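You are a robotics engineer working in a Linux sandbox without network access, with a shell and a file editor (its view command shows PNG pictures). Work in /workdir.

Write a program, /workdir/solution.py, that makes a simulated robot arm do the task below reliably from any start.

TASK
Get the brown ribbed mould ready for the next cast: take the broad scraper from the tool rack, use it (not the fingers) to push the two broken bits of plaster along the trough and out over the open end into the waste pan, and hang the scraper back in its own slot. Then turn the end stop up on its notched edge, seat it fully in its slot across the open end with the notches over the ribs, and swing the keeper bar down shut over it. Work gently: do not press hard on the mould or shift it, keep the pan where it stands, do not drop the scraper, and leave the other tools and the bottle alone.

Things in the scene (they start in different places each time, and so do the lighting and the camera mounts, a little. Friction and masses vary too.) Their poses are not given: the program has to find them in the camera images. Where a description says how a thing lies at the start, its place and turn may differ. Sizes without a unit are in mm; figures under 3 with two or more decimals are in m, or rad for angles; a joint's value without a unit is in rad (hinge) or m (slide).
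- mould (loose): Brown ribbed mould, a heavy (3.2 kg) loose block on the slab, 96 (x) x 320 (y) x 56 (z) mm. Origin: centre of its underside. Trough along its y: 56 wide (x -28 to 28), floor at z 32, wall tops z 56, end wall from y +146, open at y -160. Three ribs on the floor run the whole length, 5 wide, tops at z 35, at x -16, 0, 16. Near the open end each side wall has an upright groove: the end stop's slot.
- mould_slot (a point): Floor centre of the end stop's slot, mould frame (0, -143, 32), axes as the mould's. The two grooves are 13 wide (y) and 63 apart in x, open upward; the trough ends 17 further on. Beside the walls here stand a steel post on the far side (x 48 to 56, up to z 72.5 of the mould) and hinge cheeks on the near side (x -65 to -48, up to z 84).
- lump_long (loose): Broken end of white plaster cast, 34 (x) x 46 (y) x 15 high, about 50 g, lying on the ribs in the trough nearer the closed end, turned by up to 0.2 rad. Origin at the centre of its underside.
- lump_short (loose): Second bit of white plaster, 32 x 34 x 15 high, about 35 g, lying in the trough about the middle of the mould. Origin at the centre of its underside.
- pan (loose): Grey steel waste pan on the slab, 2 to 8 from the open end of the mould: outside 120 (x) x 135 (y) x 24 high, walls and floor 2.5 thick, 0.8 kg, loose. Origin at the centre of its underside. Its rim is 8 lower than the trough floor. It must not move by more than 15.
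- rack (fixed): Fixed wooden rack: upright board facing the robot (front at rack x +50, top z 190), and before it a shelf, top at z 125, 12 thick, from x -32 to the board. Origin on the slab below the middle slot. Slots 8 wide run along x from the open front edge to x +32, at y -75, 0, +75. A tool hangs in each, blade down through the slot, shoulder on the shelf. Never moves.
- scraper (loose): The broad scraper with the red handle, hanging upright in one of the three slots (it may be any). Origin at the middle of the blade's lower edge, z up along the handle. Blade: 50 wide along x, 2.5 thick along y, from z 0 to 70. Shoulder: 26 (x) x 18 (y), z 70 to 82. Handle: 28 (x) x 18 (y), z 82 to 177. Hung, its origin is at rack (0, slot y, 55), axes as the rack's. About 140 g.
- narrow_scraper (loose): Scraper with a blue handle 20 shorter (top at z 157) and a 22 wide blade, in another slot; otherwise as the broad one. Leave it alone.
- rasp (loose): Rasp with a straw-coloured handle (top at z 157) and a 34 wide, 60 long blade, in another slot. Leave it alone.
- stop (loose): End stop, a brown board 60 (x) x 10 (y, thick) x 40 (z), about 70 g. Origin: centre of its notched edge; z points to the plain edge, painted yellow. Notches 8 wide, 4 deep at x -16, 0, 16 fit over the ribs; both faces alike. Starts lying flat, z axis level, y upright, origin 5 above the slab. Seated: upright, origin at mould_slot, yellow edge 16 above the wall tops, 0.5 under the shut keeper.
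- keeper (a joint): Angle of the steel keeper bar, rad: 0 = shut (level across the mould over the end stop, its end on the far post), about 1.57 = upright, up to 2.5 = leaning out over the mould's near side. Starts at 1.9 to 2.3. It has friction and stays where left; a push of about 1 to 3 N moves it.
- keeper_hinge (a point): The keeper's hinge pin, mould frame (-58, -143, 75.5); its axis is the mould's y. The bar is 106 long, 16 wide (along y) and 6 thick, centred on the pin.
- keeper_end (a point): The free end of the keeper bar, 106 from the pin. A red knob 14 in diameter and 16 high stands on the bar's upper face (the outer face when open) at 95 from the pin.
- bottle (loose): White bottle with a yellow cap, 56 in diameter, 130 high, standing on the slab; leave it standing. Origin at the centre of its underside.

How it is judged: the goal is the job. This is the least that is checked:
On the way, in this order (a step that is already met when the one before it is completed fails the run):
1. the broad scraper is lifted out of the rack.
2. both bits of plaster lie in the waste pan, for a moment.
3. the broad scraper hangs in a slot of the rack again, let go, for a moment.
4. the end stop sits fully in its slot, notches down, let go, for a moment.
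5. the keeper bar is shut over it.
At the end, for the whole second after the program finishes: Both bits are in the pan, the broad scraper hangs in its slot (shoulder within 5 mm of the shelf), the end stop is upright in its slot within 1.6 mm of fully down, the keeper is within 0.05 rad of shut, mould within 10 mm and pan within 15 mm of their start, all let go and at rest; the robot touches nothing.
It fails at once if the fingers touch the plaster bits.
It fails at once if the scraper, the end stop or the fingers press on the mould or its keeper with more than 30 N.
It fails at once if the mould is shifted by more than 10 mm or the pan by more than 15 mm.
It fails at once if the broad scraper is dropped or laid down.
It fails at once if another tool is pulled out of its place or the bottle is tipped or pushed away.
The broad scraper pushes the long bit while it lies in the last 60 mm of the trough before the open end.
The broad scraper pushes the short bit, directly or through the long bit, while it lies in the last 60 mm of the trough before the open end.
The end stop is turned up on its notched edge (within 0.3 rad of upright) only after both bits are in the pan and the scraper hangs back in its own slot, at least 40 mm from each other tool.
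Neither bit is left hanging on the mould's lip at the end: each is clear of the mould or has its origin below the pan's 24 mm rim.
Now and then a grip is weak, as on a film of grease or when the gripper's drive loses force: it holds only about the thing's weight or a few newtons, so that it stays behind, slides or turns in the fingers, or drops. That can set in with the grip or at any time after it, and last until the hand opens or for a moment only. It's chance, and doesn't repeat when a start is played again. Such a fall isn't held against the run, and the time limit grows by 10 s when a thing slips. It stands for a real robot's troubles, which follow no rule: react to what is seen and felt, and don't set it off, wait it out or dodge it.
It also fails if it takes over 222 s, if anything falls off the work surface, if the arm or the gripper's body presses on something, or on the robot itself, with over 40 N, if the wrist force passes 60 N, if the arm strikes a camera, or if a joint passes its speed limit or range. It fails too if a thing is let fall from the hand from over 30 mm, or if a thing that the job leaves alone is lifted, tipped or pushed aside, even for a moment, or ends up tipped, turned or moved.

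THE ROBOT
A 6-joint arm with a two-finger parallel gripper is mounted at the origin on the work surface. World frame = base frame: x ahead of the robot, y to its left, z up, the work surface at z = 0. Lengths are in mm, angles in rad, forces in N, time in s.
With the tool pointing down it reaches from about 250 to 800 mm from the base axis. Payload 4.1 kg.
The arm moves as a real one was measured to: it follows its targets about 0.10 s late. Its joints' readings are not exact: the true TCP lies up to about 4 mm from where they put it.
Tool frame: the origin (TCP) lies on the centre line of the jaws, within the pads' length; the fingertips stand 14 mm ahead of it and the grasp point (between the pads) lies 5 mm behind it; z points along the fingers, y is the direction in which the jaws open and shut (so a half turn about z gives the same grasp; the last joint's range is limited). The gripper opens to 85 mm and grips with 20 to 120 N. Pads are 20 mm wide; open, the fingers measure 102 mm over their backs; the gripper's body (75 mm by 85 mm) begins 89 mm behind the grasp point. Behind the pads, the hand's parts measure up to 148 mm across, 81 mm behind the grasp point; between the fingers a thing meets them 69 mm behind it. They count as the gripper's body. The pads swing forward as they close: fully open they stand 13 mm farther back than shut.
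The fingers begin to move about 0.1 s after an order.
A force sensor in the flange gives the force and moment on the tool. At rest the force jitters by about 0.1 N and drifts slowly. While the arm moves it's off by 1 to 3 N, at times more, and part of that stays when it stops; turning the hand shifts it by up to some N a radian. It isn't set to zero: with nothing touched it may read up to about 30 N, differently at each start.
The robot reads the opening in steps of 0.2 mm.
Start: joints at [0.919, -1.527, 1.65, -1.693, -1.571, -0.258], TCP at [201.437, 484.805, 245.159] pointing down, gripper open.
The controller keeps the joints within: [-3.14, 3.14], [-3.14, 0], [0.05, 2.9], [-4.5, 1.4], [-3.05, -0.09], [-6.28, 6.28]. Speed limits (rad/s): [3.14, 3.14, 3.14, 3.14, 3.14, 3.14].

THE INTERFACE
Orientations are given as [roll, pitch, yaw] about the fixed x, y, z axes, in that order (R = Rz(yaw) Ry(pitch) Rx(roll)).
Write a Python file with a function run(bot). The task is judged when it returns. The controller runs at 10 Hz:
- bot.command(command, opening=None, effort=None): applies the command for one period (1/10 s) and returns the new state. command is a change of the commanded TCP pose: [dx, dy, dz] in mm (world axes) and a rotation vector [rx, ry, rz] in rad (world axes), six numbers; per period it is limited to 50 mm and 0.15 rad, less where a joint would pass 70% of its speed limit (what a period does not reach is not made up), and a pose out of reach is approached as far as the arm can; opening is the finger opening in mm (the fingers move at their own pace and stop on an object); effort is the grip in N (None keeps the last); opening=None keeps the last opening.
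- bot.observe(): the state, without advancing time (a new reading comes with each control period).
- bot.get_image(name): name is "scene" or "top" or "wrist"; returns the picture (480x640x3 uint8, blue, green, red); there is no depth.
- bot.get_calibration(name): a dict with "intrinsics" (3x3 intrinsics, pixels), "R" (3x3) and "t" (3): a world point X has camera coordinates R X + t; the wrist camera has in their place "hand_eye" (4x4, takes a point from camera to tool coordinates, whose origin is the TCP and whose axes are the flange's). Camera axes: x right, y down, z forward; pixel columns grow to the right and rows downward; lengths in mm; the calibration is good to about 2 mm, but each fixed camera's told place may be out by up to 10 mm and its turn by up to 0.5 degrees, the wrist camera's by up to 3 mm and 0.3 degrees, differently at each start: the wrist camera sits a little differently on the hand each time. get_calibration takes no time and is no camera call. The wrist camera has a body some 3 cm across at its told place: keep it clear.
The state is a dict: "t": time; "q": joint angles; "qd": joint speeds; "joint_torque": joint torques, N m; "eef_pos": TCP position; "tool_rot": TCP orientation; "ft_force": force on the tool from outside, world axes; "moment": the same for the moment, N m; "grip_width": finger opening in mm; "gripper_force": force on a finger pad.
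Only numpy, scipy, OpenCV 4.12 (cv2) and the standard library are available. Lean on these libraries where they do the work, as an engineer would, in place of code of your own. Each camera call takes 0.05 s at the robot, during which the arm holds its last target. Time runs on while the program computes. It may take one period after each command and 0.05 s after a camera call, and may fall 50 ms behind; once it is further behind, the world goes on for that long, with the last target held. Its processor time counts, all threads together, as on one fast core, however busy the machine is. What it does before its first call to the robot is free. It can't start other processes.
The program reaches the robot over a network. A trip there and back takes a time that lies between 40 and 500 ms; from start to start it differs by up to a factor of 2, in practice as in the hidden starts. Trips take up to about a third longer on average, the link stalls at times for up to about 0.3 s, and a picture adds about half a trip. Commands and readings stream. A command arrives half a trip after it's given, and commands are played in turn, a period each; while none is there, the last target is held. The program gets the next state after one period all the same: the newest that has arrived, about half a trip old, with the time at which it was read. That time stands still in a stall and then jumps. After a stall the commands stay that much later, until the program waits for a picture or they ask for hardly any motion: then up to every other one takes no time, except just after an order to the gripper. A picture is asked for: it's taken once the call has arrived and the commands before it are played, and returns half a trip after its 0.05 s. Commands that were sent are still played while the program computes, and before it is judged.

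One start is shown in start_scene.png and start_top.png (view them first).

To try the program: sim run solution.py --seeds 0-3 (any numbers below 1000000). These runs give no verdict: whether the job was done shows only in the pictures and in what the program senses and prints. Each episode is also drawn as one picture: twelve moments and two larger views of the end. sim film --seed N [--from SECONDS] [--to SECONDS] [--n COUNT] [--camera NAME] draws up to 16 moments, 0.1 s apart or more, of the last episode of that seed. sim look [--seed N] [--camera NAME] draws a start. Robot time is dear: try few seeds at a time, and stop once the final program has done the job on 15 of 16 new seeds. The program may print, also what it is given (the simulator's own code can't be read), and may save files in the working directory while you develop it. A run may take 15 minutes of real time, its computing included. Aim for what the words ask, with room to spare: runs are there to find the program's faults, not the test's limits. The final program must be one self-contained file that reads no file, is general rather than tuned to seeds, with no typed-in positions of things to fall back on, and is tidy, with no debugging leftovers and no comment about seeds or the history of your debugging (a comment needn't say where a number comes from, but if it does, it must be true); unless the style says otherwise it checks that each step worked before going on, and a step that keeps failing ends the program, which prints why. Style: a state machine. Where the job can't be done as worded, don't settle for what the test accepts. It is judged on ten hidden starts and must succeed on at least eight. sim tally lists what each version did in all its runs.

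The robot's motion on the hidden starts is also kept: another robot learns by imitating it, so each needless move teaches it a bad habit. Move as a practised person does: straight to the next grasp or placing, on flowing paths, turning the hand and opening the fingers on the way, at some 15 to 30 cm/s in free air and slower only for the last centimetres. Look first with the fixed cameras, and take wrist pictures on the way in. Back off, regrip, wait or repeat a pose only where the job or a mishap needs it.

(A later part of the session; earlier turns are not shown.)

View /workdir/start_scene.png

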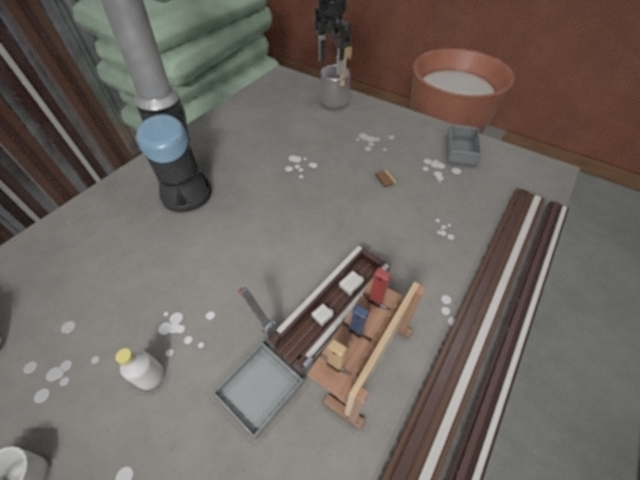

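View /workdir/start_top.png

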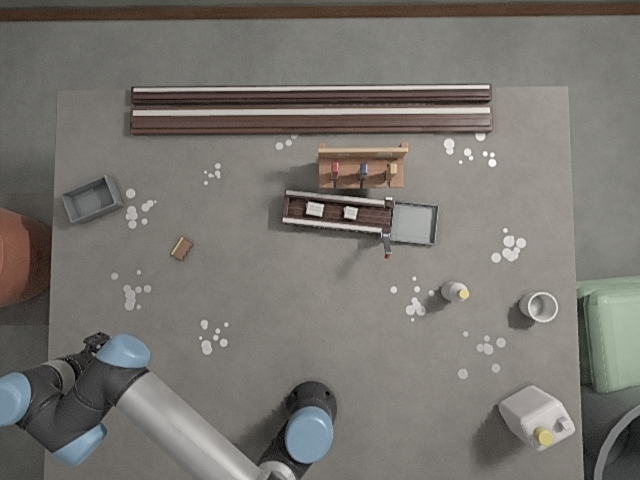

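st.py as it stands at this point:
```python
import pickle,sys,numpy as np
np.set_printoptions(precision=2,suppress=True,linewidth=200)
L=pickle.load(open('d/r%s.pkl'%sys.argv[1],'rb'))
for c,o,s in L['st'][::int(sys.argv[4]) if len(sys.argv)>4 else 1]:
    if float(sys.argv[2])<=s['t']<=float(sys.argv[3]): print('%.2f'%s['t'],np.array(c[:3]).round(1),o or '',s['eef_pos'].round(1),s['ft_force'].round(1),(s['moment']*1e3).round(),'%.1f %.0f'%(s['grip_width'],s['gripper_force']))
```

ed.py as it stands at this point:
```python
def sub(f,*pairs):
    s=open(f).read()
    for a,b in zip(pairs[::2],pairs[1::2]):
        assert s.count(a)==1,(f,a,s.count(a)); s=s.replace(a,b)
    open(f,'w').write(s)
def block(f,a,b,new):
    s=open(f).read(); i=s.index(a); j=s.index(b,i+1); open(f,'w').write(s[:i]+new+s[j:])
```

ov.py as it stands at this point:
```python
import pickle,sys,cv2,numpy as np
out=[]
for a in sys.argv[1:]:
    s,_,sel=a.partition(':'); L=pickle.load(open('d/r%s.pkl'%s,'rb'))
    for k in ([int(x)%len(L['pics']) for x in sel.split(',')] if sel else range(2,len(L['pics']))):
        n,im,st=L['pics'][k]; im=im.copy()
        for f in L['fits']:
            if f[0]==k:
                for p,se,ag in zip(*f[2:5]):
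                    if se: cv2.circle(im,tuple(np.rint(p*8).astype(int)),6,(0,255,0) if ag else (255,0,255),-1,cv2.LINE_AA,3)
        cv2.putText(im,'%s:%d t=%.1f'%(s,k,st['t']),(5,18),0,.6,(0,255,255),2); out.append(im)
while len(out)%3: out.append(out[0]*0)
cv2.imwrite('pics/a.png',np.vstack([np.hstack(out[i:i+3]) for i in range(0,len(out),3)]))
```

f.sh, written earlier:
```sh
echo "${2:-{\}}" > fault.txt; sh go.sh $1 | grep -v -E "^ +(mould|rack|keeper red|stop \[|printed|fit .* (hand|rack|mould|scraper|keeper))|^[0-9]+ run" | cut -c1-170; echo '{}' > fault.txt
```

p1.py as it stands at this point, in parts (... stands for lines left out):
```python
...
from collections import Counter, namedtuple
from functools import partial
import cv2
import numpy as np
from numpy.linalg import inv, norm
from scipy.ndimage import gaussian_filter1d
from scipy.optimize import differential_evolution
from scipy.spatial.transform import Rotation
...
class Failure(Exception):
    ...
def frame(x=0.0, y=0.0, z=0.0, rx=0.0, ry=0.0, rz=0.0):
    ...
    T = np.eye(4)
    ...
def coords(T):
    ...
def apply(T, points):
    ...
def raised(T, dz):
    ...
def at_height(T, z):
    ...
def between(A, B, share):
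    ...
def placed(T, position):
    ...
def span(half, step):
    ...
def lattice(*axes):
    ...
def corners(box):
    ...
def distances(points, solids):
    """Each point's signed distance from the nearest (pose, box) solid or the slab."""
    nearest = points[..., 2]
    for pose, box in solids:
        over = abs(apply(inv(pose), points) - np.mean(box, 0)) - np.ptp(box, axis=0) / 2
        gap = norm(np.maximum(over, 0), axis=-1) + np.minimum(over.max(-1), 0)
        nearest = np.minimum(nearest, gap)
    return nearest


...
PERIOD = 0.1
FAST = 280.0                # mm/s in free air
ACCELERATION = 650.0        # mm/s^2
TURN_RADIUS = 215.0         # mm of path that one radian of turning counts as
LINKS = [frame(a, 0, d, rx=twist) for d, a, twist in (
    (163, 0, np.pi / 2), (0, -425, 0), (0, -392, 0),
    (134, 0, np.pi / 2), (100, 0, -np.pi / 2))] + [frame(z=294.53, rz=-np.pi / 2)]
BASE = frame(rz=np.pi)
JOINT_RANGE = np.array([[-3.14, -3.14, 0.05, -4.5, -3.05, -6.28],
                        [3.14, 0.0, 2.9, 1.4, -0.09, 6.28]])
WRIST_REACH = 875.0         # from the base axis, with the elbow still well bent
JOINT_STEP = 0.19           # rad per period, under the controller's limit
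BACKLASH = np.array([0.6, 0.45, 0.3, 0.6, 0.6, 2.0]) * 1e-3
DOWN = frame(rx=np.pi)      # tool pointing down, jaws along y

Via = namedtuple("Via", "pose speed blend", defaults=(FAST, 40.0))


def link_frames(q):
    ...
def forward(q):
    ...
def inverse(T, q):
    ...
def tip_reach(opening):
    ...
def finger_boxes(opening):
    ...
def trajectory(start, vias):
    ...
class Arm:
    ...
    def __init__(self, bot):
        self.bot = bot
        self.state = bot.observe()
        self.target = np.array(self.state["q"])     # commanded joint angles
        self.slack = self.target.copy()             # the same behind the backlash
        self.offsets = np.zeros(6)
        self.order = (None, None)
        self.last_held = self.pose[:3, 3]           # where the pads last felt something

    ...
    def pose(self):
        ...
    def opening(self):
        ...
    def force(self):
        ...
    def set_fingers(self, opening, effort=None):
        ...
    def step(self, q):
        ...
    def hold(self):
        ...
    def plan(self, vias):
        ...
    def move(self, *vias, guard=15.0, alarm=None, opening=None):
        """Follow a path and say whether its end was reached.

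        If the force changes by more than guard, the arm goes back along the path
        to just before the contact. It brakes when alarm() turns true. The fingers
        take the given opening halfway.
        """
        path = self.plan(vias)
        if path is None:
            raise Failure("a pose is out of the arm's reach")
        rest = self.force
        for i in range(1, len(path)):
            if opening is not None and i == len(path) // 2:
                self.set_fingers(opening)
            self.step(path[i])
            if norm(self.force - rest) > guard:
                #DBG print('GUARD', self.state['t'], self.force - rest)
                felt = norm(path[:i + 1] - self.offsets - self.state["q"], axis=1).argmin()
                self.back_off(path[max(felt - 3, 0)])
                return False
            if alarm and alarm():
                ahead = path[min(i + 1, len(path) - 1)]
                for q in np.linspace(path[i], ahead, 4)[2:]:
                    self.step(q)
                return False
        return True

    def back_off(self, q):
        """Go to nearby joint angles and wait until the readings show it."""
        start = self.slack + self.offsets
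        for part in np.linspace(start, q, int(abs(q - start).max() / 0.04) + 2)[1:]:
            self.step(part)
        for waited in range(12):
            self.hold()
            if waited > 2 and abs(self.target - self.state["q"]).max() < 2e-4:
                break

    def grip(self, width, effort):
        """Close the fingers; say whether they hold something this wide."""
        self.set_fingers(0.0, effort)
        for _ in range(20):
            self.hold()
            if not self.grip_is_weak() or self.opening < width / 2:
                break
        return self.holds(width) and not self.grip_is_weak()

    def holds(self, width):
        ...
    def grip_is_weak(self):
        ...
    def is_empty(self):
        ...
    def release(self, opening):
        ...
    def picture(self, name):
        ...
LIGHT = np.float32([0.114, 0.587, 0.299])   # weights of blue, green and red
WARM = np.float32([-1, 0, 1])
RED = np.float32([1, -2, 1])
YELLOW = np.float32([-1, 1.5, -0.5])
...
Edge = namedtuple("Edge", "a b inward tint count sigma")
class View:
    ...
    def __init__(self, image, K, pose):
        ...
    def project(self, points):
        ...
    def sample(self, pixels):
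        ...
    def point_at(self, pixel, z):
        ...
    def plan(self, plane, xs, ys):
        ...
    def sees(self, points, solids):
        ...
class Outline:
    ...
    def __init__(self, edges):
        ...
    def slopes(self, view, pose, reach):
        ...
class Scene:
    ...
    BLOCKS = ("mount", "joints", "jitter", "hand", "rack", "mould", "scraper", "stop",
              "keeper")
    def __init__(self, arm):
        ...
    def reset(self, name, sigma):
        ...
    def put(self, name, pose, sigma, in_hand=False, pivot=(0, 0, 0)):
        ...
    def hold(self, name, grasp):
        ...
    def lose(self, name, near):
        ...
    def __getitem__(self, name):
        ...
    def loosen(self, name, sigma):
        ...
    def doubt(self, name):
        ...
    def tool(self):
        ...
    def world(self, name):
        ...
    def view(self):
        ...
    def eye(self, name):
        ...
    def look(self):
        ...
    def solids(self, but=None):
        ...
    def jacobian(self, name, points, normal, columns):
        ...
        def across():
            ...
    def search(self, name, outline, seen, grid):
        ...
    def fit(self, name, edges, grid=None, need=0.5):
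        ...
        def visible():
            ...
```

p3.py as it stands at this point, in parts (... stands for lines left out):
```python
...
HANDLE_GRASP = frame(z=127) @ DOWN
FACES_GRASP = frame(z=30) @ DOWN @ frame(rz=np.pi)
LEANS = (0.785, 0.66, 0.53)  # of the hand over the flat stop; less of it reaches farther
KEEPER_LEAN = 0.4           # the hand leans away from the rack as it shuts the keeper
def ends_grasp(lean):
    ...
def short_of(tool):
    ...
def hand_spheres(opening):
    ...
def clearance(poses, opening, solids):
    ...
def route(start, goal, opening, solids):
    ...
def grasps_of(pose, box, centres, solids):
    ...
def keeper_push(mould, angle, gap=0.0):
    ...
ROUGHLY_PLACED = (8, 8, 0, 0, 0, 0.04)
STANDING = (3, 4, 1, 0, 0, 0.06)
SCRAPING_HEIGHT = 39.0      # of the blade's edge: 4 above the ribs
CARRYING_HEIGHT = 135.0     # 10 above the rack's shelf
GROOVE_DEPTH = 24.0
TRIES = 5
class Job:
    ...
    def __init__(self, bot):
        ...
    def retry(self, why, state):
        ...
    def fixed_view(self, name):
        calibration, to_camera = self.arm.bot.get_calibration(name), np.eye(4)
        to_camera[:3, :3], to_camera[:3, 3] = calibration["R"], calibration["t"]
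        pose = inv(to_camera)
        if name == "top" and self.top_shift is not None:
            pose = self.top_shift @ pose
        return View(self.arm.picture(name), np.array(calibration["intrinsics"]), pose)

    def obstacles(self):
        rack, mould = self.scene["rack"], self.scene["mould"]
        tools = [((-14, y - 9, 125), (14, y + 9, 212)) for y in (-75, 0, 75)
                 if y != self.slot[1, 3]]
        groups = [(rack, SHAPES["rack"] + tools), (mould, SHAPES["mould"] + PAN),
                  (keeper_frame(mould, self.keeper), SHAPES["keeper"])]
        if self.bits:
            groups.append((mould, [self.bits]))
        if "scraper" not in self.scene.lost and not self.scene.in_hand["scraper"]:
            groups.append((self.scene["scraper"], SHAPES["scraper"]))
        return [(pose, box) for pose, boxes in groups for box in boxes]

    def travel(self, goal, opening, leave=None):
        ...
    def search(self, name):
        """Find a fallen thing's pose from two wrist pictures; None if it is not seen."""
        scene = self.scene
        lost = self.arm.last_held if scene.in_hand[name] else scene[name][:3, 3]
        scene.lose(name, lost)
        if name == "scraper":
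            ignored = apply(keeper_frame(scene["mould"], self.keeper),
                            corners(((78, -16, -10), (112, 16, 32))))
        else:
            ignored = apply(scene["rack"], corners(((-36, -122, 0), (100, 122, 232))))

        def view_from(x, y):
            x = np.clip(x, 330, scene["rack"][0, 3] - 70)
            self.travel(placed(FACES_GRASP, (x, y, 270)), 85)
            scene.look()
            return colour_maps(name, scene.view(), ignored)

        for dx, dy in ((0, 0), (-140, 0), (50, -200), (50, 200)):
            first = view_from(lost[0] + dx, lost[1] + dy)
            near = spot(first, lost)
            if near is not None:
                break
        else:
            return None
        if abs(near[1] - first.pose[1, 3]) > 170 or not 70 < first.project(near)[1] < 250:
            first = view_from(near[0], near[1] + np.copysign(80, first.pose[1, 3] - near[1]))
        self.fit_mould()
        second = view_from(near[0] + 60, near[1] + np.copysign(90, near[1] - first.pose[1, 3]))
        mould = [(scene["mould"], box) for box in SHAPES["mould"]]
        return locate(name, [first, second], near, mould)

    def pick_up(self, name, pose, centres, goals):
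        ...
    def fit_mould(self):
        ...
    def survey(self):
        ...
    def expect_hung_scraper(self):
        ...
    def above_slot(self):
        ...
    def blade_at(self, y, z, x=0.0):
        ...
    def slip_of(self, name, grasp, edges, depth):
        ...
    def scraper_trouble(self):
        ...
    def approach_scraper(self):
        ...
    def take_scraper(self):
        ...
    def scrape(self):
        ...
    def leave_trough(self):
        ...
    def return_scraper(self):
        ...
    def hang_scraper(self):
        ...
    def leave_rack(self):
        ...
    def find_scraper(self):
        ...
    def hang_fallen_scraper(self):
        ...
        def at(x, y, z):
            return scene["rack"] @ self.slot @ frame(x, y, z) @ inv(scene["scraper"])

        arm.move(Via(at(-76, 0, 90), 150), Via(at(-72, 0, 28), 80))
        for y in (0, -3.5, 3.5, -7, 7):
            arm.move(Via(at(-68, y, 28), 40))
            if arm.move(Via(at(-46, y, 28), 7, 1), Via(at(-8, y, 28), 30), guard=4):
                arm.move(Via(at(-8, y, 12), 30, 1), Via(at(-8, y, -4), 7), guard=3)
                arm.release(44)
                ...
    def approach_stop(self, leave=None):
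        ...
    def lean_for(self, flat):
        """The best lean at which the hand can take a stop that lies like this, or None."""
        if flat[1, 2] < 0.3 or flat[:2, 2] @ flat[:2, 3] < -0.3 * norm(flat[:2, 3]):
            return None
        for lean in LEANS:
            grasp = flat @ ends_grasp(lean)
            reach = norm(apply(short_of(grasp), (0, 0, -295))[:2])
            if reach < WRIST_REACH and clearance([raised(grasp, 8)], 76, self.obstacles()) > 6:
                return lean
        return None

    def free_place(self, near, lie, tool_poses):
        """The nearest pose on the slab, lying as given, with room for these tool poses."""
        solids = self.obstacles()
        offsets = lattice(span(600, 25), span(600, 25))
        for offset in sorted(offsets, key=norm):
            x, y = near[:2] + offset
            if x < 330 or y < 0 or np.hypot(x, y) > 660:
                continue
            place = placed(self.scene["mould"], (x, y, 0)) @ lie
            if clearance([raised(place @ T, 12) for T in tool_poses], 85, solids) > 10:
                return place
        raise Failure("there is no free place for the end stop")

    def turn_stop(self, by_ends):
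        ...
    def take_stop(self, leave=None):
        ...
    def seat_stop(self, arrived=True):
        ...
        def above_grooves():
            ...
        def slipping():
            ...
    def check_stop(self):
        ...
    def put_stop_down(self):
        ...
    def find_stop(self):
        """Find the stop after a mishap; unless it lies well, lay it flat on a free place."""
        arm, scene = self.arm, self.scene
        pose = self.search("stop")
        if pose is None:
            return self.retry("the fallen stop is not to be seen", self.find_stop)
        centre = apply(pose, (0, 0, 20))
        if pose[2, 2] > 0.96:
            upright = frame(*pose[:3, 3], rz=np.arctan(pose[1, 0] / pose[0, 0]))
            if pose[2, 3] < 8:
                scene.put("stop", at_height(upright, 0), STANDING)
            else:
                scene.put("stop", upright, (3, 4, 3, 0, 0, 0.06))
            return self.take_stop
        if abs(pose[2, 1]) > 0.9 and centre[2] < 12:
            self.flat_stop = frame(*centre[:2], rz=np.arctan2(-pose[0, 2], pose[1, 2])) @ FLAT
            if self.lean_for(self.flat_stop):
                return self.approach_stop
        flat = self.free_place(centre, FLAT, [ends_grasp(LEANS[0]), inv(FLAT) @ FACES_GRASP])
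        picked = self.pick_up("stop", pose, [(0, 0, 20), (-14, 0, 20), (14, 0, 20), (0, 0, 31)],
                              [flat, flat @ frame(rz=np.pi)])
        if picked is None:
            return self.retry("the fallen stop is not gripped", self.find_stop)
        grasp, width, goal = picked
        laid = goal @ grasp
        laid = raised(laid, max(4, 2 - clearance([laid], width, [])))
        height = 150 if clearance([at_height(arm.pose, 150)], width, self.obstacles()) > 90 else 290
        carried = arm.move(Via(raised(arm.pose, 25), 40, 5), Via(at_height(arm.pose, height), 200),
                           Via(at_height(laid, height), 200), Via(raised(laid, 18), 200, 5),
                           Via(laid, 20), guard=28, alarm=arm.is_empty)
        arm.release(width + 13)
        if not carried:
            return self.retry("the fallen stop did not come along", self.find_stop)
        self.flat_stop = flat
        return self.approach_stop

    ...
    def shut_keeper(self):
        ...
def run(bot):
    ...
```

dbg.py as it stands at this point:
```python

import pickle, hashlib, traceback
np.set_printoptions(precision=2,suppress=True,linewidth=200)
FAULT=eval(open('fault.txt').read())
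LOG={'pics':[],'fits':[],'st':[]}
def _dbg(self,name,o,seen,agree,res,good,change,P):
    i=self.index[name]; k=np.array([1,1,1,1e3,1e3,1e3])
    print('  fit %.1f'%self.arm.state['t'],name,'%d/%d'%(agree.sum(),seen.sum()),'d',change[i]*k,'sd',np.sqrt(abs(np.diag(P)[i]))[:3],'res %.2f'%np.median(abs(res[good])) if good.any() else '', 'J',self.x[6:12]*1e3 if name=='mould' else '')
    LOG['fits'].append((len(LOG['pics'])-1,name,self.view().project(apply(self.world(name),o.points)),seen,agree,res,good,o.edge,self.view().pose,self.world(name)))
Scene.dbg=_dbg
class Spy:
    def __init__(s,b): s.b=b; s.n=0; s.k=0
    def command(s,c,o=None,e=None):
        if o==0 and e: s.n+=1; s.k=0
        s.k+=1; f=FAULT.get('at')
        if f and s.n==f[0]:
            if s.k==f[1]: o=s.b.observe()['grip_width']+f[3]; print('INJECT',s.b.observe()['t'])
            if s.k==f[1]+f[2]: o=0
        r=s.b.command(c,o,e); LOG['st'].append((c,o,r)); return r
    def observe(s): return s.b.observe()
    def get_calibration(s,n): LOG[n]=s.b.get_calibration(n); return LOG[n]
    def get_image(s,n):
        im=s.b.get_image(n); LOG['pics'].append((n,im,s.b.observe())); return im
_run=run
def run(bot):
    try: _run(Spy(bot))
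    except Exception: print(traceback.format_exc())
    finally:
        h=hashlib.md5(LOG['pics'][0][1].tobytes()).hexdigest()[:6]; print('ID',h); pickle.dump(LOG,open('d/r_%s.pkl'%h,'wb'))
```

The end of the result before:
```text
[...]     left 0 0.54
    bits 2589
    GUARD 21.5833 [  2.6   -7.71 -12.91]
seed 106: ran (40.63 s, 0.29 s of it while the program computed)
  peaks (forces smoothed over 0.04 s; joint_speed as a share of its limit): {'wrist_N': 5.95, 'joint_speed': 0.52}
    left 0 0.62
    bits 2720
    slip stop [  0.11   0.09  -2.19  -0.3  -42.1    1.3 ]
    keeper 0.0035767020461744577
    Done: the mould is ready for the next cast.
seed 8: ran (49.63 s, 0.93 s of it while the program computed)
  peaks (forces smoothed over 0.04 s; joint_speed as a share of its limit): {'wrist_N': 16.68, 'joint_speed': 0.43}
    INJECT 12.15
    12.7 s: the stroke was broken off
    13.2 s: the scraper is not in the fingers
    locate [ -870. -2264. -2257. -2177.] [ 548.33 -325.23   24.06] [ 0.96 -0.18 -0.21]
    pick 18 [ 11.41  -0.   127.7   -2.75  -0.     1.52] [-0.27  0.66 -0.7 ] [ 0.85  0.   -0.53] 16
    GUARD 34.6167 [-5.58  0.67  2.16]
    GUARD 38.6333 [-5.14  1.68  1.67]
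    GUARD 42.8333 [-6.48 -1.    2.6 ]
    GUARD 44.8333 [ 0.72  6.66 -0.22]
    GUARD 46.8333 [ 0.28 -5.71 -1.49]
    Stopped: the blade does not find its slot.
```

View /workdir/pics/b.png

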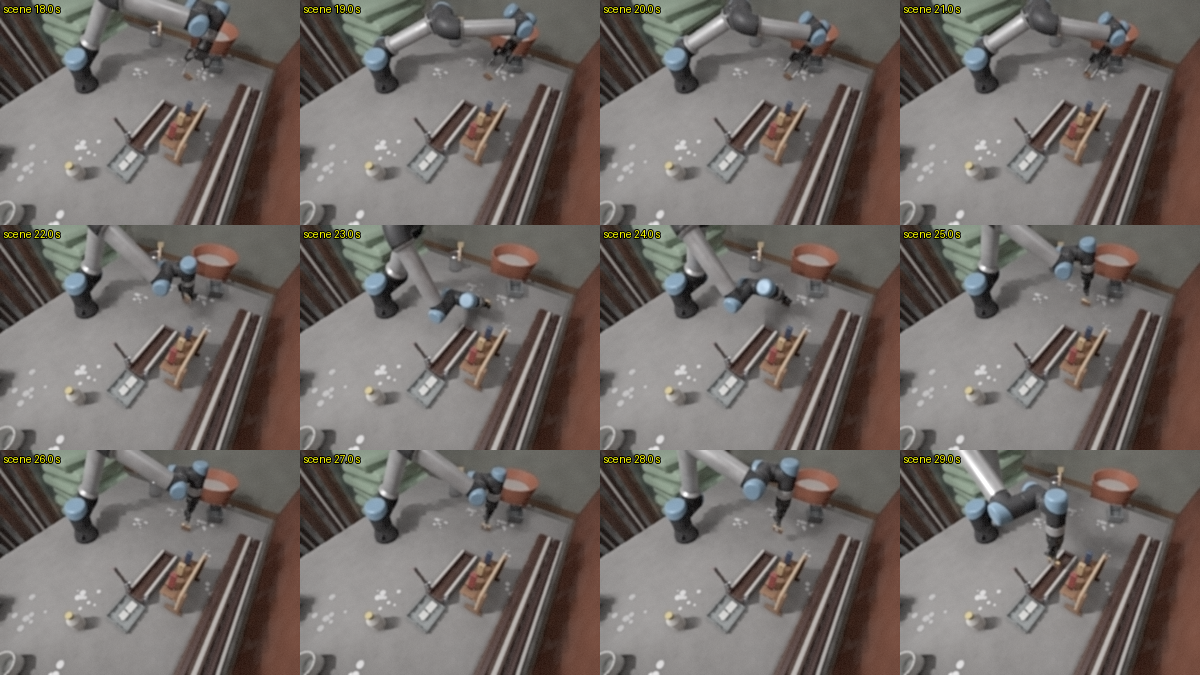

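```bash
cd /workdir; python3 st.py 105 19.2 23; tac all.log | sed '/^seed 105: /q' | tac | head -30 | cut -c1-140; grep -E "fit (2[5-9]|3[0-3]).* scraper" all.log | tail -3;  sim film --seed 105 --from 20.4 --to 22.9 --n 12 --camera wrist | awk '{print $2}' | xargs -I{} cp {} pics/b.png; sim film --seed 8 --from 20 --to 35 --n 12 --camera wrist | awk '{print $2}' | xargs -I{} cp {} pics/c.png
```

View /workdir/pics/b.png

View /workdir/pics/c.png

```text
19.27 [-0.5 -3.3 -5.9]  [459.2 337.6  45. ] [4.6 2.  7.9] [997. 454.  34.] 76.0 0
19.36 [-0.1 -0.9 -3.6]  [458.1 331.1  36.9] [5.  0.3 7.3] [997. 511.   5.] 76.0 0
19.46 [-0.1 -0.3 -4.2]  [457.5 327.2  30.7] [4.5 0.9 7.8] [988. 511.  12.] 76.0 0
19.57 [-0.  -0.  -3.7]  [457.3 325.8  26.2] [4.6 1.  8.5] [997. 484.  31.] 76.0 0
19.66 [-0.  -0.  -2.5]  [457.3 325.5  22.5] [4.3 1.4 7.8] [1010.  486.   29.] 76.0 0
19.76 [ 0. -0. -0.]  [457.2 325.4  18.9] [4.6 1.7 8.2] [1013.  520.   37.] 76.0 0
19.87 [0. 0. 0.]  [457.2 325.3  16.4] [5.  1.8 7.9] [1021.  509.   36.] 76.0 0
19.97 [0. 0. 0.]  [457.2 325.4  16. ] [5.  1.8 7.9] [1000.  498.   33.] 62.5 0
19.99 [0. 0. 0.]  [457.3 325.4  16. ] [ 3.   5.1 18.8] [-683.  619. -268.] 59.0 10
20.16 [0. 0. 3.]  [457.4 325.4  16.3] [ 4.4  2.  12.7] [183. 565. -94.] 58.0 21
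20.27 [0.1 0.1 9.3]  [457.4 325.4  16.3] [ 4.3  2.3 12.5] [182. 560. -91.] 58.0 21
20.37 [-0.1 -0.2  6.1]  [457.2 325.4  17. ] [4.8 2.1 7.3] [1140.  513.   21.] 58.0 21
20.47 [-0.1 -0.5  1. ]  [457.1 325.3  21.4] [5.1 1.9 6.7] [1193.  505.   32.] 58.0 21
20.56 [ 0.1 -1.   0.1]  [457.3 325.5  28.3] [5.4 1.7 7.2] [1159.  497.   59.] 58.0 21
20.66 [ 0.1 -1.3  0.2]  [457.2 325.3  33.3] [4.6 1.6 6.6] [1100.  477.   47.] 58.0 21
20.77 [ 0.1 -1.5  0.2]  [457.  324.5  34.8] [4.9 1.5 7. ] [1017.  489.   71.] 58.0 21
20.87 [ 0.1 -1.5  0.2]  [457.  323.3  34.8] [5.3 1.3 6.8] [895. 458.  78.] 58.0 21
20.96 [ 0.1 -1.5  0.2]  [457.  322.   34.9] [5.3 1.  6.6] [708. 421. 115.] 58.0 21
21.06 [ 0.1 -1.5  0.2]  [457.1 320.4  35. ] [5.2 0.4 7.5] [454. 393. 143.] 58.0 21
21.16 [ 0.1 -1.6  0.2]  [457.3 318.9  35.1] [ 5.3 -1.2  7.7] [204. 350. 190.] 58.0 22
21.26 [ 0.  -1.6  0.1]  [457.4 317.4  35.2] [ 4.9 -1.5  7.2] [-52. 318. 218.] 58.0 22
21.36 [ 0.  -1.6  0.1]  [457.5 315.9  35.3] [ 5.4 -1.   7.1] [-318.  263.  245.] 58.0 22
21.46 [ 0.  -1.6  0.1]  [457.6 314.5  35.4] [ 4.7 -2.3  7.2] [-585.  223.  253.] 58.0 22
21.57 [-0.1 -1.3 -0.4]  [457.5 312.9  35.5] [ 4.8 -2.3  6.3] [-831.  171.  285.] 58.0 22
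21.58 [ 0. -1.  0.]  [457.6 312.6  35.5] [ 5.6 -2.6  5.9] [-878.  167.  287.] 58.0 22
21.76 [-2.2  1.1 -4.6]  [457.4 310.   35.6] [ 4.7 -4.2  4.4] [-1288.    92.   300.] 58.0 22
21.85 [-2.   1.1 -4.2]  [457.6 308.5  35.6] [ 5.  -4.3  4.3] [-1459.    74.   321.] 58.0 22
21.96 [-1.8  0.7 -3.8]  [457.7 308.2  36.1] [ 5.3 -5.4  3.7] [-1601.    21.   286.] 58.0 22
22.07 [-1.6  0.5 -3.4]  [456.4 308.1  32.9] [ 5.1 -4.1  4.3] [-1540.    18.   299.] 58.0 22
22.15 [-1.4  0.3 -2.9]  [454.9 309.2  29.7] [ 5.6 -4.   5. ] [-1434.    19.   316.] 58.0 22
22.27 [-1.1  0.2 -2.5]  [452.7 310.4  25.3] [ 4.9 -3.7  5.3] [-1342.    -7.   300.] 58.0 22
22.36 [-0.9  0.1 -2. ]  [451.1 311.   22. ] [ 4.9 -3.8  5.1] [-1308.    -8.   315.] 58.0 22
22.47 [-0.7  0.  -1.6]  [450.7 312.1  20.2] [ 2.5 -5.5 33.6] [2446.  724.  735.] 58.0 24
22.57 [-0.4 -0.  -1.1]  [450.3 312.8  18.7] [-0.7 -9.9 55.6] [4533. 2310. 1026.] 58.0 27
22.67 [-0.2 -0.  -0.6]  [450.2 313.5  17.7] [  2.  -10.6  63.1] [5085. 2264.  821.] 58.0 28
22.67 [ 0.  -0.  -0.1]  [450.2 313.5  17.7] [  2.  -10.6  63.1] [5085. 2264.  821.] 58.0 28
22.67 [0.3 0.  0.4]  [450.2 313.5  17.7] [  2.  -10.6  63.1] [5085. 2264.  821.] 58.0 28
seed 105: stopped at 22.92 s: the force at the wrist passed 60 N (22.92 s, 0.28 s of it while the program computed)
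  peaks (forces smoothed over 0.04 s; joint_speed as a share of its limit): {'wrist_N': 60.25, 'joint_speed': 0.53}
  printed:
    mould [  0.59 556.    68.     0.  ]
    rack [  0.8 688.   32.    0. ]
    keeper red 33.6709 3.6691284
    stop [[  1.   471.   342.     6.28]]
      fit 0.6 hand 30/30 d [0. 0. 0. 0. 0. 0.] sd [0. 0. 0.] res 0.10 J 
      fit 3.7 rack 40/52 d [-10.53  -8.19   0.     0.     0.    17.39] sd [1.34 1.71 0.  ] res 0.28 J 
      fit 3.7 scraper 32/36 d [ 1.44 -0.11 -0.1   3.34  6.18 19.44] sd [1.27 1.11 0.3 ] res 0.36 J 
      fit 7.2 scraper 28/36 d [-0.13 -0.14  0.71  1.17 16.37 -0.39] sd [0.26 0.13 0.57] res 0.33 J 
    slip scraper [-0.13 -0.14  0.71  1.17 16.37 -0.39]
      fit 7.2 mould 92/92 d [ 1.81  0.57  0.    0.    0.   42.12] sd [1.56 1.03 0.  ] res 0.12 J [ 1.35  3.04 -4.12  5.98 -2.13  5.34]
      fit 12.6 scraper 27/36 d [-0.13 -0.05  0.52  0.26 12.32 -0.03] sd [0.26 0.12 0.57] res 0.39 J 
    slip scraper [-0.13 -0.05  0.52  0.26 12.32 -0.03]
      fit 12.6 mould 80/80 d [ -1.88  -0.11   0.     0.     0.   -10.06] sd [0.58 0.92 0.  ] res 0.18 J [ 1.19  2.98 -4.76  8.53 -1.75 14.18
    left 0 0.54
    bits 2589
      fit 14.3 scraper 31/36 d [-0.16 -0.05  0.46  0.65  9.31  0.29] sd [0.26 0.12 0.57] res 0.41 J 
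    slip scraper [-0.16 -0.05  0.46  0.65  9.31  0.29]
      fit 14.3 rack 49/56 d [ 0.14 -0.12  0.    0.    0.    0.  ] sd [0.47 1.05 0.  ] res 0.38 J 
    stop [[  0.41 456.9  327.89   0.12]]
      fit 18.8 stop 37/46 d [-0.4   0.   -1.53  0.   10.94  0.  ] sd [0.72 0.   0.81] res 0.27 J 
    GUARD 21.5833 [  2.6   -7.71 -12.91]
    ID 2cffa3
seed 106: ran (40.63 s, 0.29 s of it while the program computed)
  peaks (forces smoothed over 0.04 s; joint_speed as a share of its limit): {'wrist_N': 5.95, 'joint_speed': 0.52}
  printed:
    mould [  0.55 532.   -36.    -0.04]
    rack [  0.79 660.   -24.     0.  ]
      fit 27.1 scraper 5/36 d [-15.53   0.     0.04  -0.04  -1.53  -2.  ] sd [0.6 1.5 0.3] res 0.11 J 
      fit 29.8 scraper 14/20 d [ -0.32   0.15  -0.51   2.21 152.66   2.15] sd [1.42 0.2  1.21] res 0.26 J
```

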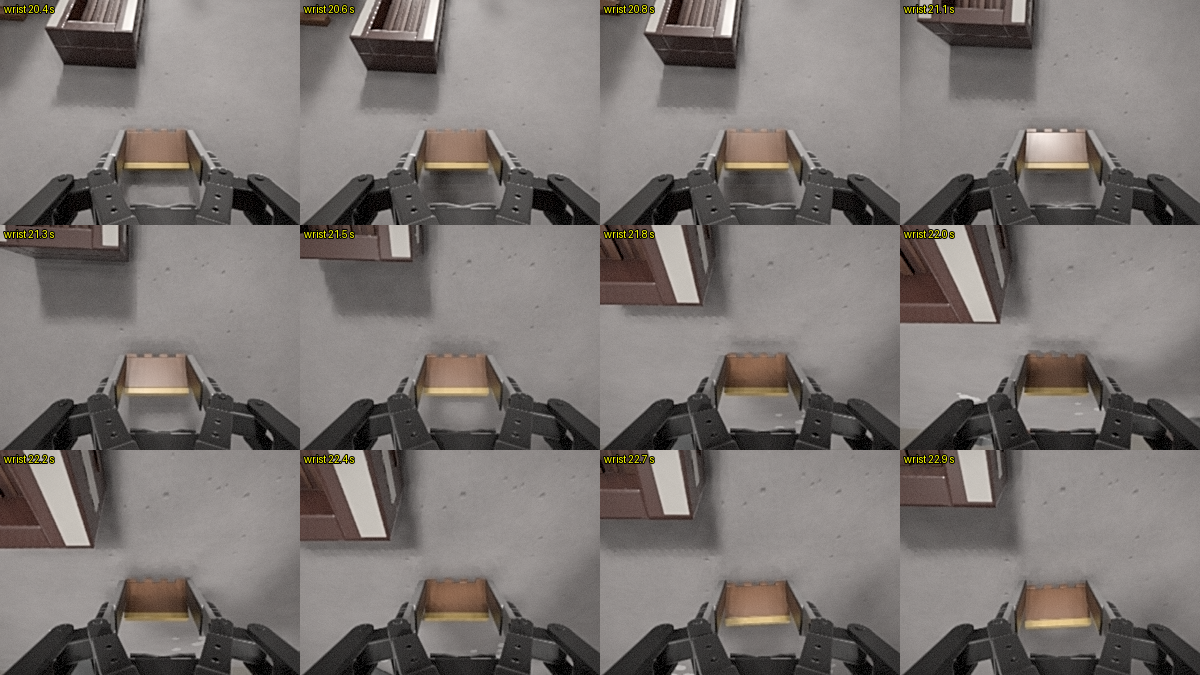

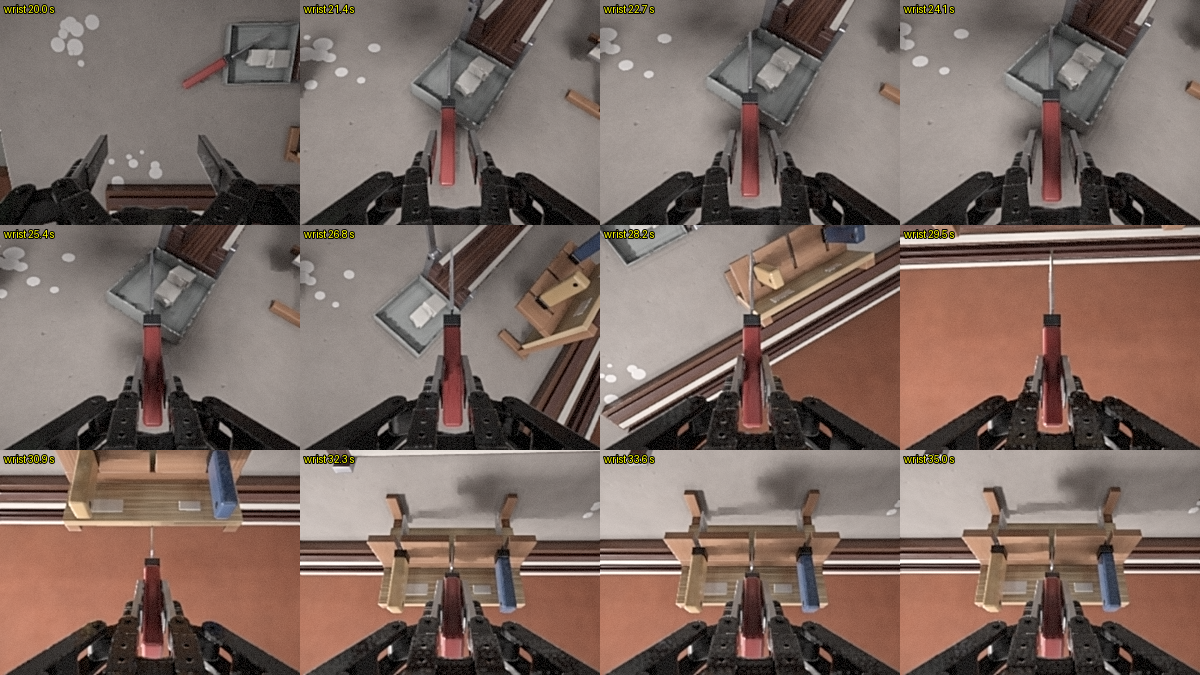

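```bash
cd /workdir; python3 - <<'E'
from ed import *
block('p1.py','        rest = self.force\n','            if alarm and','''        rest = self.force if self.force_before_grip is None else self.force_before_grip
        start, self.force_before_grip = self.pose, None
        for i in range(1, len(path)):
            if opening is not None and i == len(path) // 2:
                self.set_fingers(opening)
            self.step(path[i])
            turned = norm(coords(inv(start) @ self.pose)[3:])
            if norm(self.force - rest) > guard + FORCE_DRIFT * turned:
                #DBG print('GUARD', self.state['t'], self.force - rest)
                self.back_off(path[:i + 1])
                return False
            #DBG LOG['margin'] = min(LOG.get('margin', (99,)), (round(guard + FORCE_DRIFT * turned - norm(self.force - rest), 1), guard, self.state['t']))
''')
block('p1.py','    def back_off','        for waited','''    def back_off(self, path):
        """Retrace a path to before the last reading, and wait until the readings show it."""
        felt = norm(path - self.offsets - self.state["q"], axis=1).argmin()
        for q in path[max(felt - 3, 0):-1][::-1]:
            self.step(q)
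''')
sub('p1.py','BACKLASH = ','FORCE_DRIFT = 5.0           # N by which the reading may shift per radian of turning\nBACKLASH = ',
'''        self.set_fingers(0.0, effort)
''','''        self.set_fingers(0.0, effort)
        self.force_before_grip = self.force
''','''        self.last_held = self.pose''','''        self.force_before_grip = None               # closing the fingers loads the sensor
        self.last_held = self.pose''','''solid or the slab."""
    nearest = points[..., 2]''','''solid."""
    nearest = np.inf''')
sub('p2.py','FLAT = ','SLAB = (np.eye(4), ((-2000, -2000, -2000), (2000, 2000, 0)))\nFLAT = ')
sub('p3.py','''    def obstacles(self):
''','''    def obstacles(self, slab=True):
        """What the hand must keep clear of, as (pose, box) solids."""
''','        return [(pose, box) for pose, boxes in groups for box in boxes]','''        solids = [(pose, box) for pose, boxes in groups for box in boxes]
        return solids + [SLAB] if slab else solids''','near, mould)','near, mould + [SLAB])','width, [])','width, [SLAB])',
'clearance([raised(grasp, 8)], 76, self.obstacles()) > 6','clearance([grasp], 76, self.obstacles(slab=False)) > 6',
'''        solids = self.obstacles()
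        offsets''','''        solids = self.obstacles(slab=False)
        offsets''','[raised(place @ T, 12) for T in tool_poses], 85, solids) > 10','[place @ T for T in tool_poses], 85, solids) > 18',
'''            if arm.move(Via(at(-46, y, 28), 7, 1), Via(at(-8, y, 28), 30), guard=4):
                arm.move(Via(at(-8, y, 12), 30, 1), Via(at(-8, y, -4), 7), guard=3)
''','''            arm.move(Via(at(-46, y, 28), 7, 1), Via(at(-6, y, 28), 20), guard=4)
            if arm.pose[0, 3] > at(-44, y, 28)[0, 3]:       # past the shelf's edge
                arm.move(Via(raised(arm.pose, -36), 8), guard=3)
''')
E
sed -i "s/print('ID',h)/print('margin',*LOG.get('margin',())); print('ID',h)/" dbg.py
sh f.sh 8 "{'at':(1,69,3,5)}"; sh f.sh 105; sh f.sh 108-114;  python3 ov.py 8:-1 105:-1 {108..114}:-1
```

View /workdir/pics/a.png

```text
seed 8: ran (46.63 s, 0.93 s of it while the program computed)
  peaks (forces smoothed over 0.04 s; joint_speed as a share of its limit): {'wrist_N': 8.65, 'joint_speed': 0.43}
    INJECT 12.15
    12.7 s: the stroke was broken off
    13.2 s: the scraper is not in the fingers
    locate [ -870. -2264. -2257. -2177.] [ 548.33 -325.23   24.06] [ 0.96 -0.18 -0.21]
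    pick 18 [ 11.41  -0.   127.7   -2.75  -0.     1.52] [-0.27  0.66 -0.7 ] [ 0.85  0.   -0.53] 16
    GUARD 33.325 [-3.93  0.57  1.35]
    GUARD 36.225 [-3.08  2.59  0.84]
    GUARD 39.3333 [-5.34  0.55  1.68]
    GUARD 41.625 [ 1.68  6.   -0.16]
    GUARD 43.7333 [ 0.93 -4.19 -0.71]
    Stopped: the blade does not find its slot.
    margin 1.1 4 35.525
seed 105: ran (39.69 s, 0.28 s of it while the program computed)
  peaks (forces smoothed over 0.04 s; joint_speed as a share of its limit): {'wrist_N': 5.39, 'joint_speed': 0.56}
    left 0 0.55
    bits 2646
    slip stop [ 0.15 -0.17 -0.62  0.31  6.73 -1.17]
    keeper 0.010131692933476042
    Done: the mould is ready for the next cast.
    margin 3.9 5 29.5333
seed 108: ran (40.38 s, 0.3 s of it while the program computed)
  peaks (forces smoothed over 0.04 s; joint_speed as a share of its limit): {'wrist_N': 5.57, 'joint_speed': 0.58}
    left 0 0.57
    bits 2671
    slip stop [ 0.09  0.02 -0.97 -0.06 -8.53 -0.73]
    keeper 0.0049706830020610085
    Done: the mould is ready for the next cast.
    margin 3.7 5 30.0917
seed 109: ran (39.18 s, 0.33 s of it while the program computed)
  peaks (forces smoothed over 0.04 s; joint_speed as a share of its limit): {'wrist_N': 5.39, 'joint_speed': 0.58}
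    left 0 0.58
    bits 2226
    slip stop [  0.07  -0.11  -1.15   0.25 -54.63  -2.12]
    keeper 0.004477387474991977
    Done: the mould is ready for the next cast.
    margin 3.7 5 29.0917
seed 110: ran (39.83 s, 0.33 s of it while the program computed)
  peaks (forces smoothed over 0.04 s; joint_speed as a share of its limit): {'wrist_N': 5.7, 'joint_speed': 0.58}
     [  2.62 450.95 290.45   5.94]]
    left 0 0.55
    bits 2618
    slip stop [ 0.15 -0.   -0.38 -0.03  1.77 -0.53]
    keeper -0.0006076889743088115
    Done: the mould is ready for the next cast.
    margin 4.1 5 29.5583
seed 111: ran (39.27 s, 0.33 s of it while the program computed)
  peaks (forces smoothed over 0.04 s; joint_speed as a share of its limit): {'wrist_N': 5.46, 'joint_speed': 0.57}
    left 0 0.53
    bits 2580
    slip stop [ 0.15 -0.08 -0.69  0.16  3.95 -0.45]
    keeper 0.0049856478757899165
    Done: the mould is ready for the next cast.
    margin 4.2 5 30.6167
seed 112: ran (39.2 s, 0.28 s of it while the program computed)
  peaks (forces smoothed over 0.04 s; joint_speed as a share of its limit): {'wrist_N': 5.82, 'joint_speed': 0.6}
    left 0 0.54
    bits 2404
    slip stop [ 0.06 -0.16 -0.64  0.36  0.39 -1.98]
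    keeper 0.0045167663156226705
    Done: the mould is ready for the next cast.
    margin 3.7 5 30.9083
seed 113: ran (41.16 s, 0.35 s of it while the program computed)
  peaks (forces smoothed over 0.04 s; joint_speed as a share of its limit): {'wrist_N': 4.87, 'joint_speed': 0.55}
    left 0 0.54
    bits 2798
    slip stop [ 0.17 -0.02 -0.19  0.02  4.29  0.87]
    keeper 0.0006542505927682102
    Done: the mould is ready for the next cast.
    margin 3.6 5 31.45
seed 114: ran (47.05 s, 0.36 s of it while the program computed)
  peaks (forces smoothed over 0.04 s; joint_speed as a share of its limit): {'wrist_N': 6.85, 'joint_speed': 0.55}
    left 0 0.59
    bits 2345
    slip stop [   0.05    0.05   -2.26   -0.25 -143.19    1.47]
    29.1 s: the stop is slipping
    slip stop [  0.11   0.01  -1.34  -0.07 -40.33   1.46]
    keeper 0.0020093525327607724
    Done: the mould is ready for the next cast.
    margin 4.0 5 37.325
```

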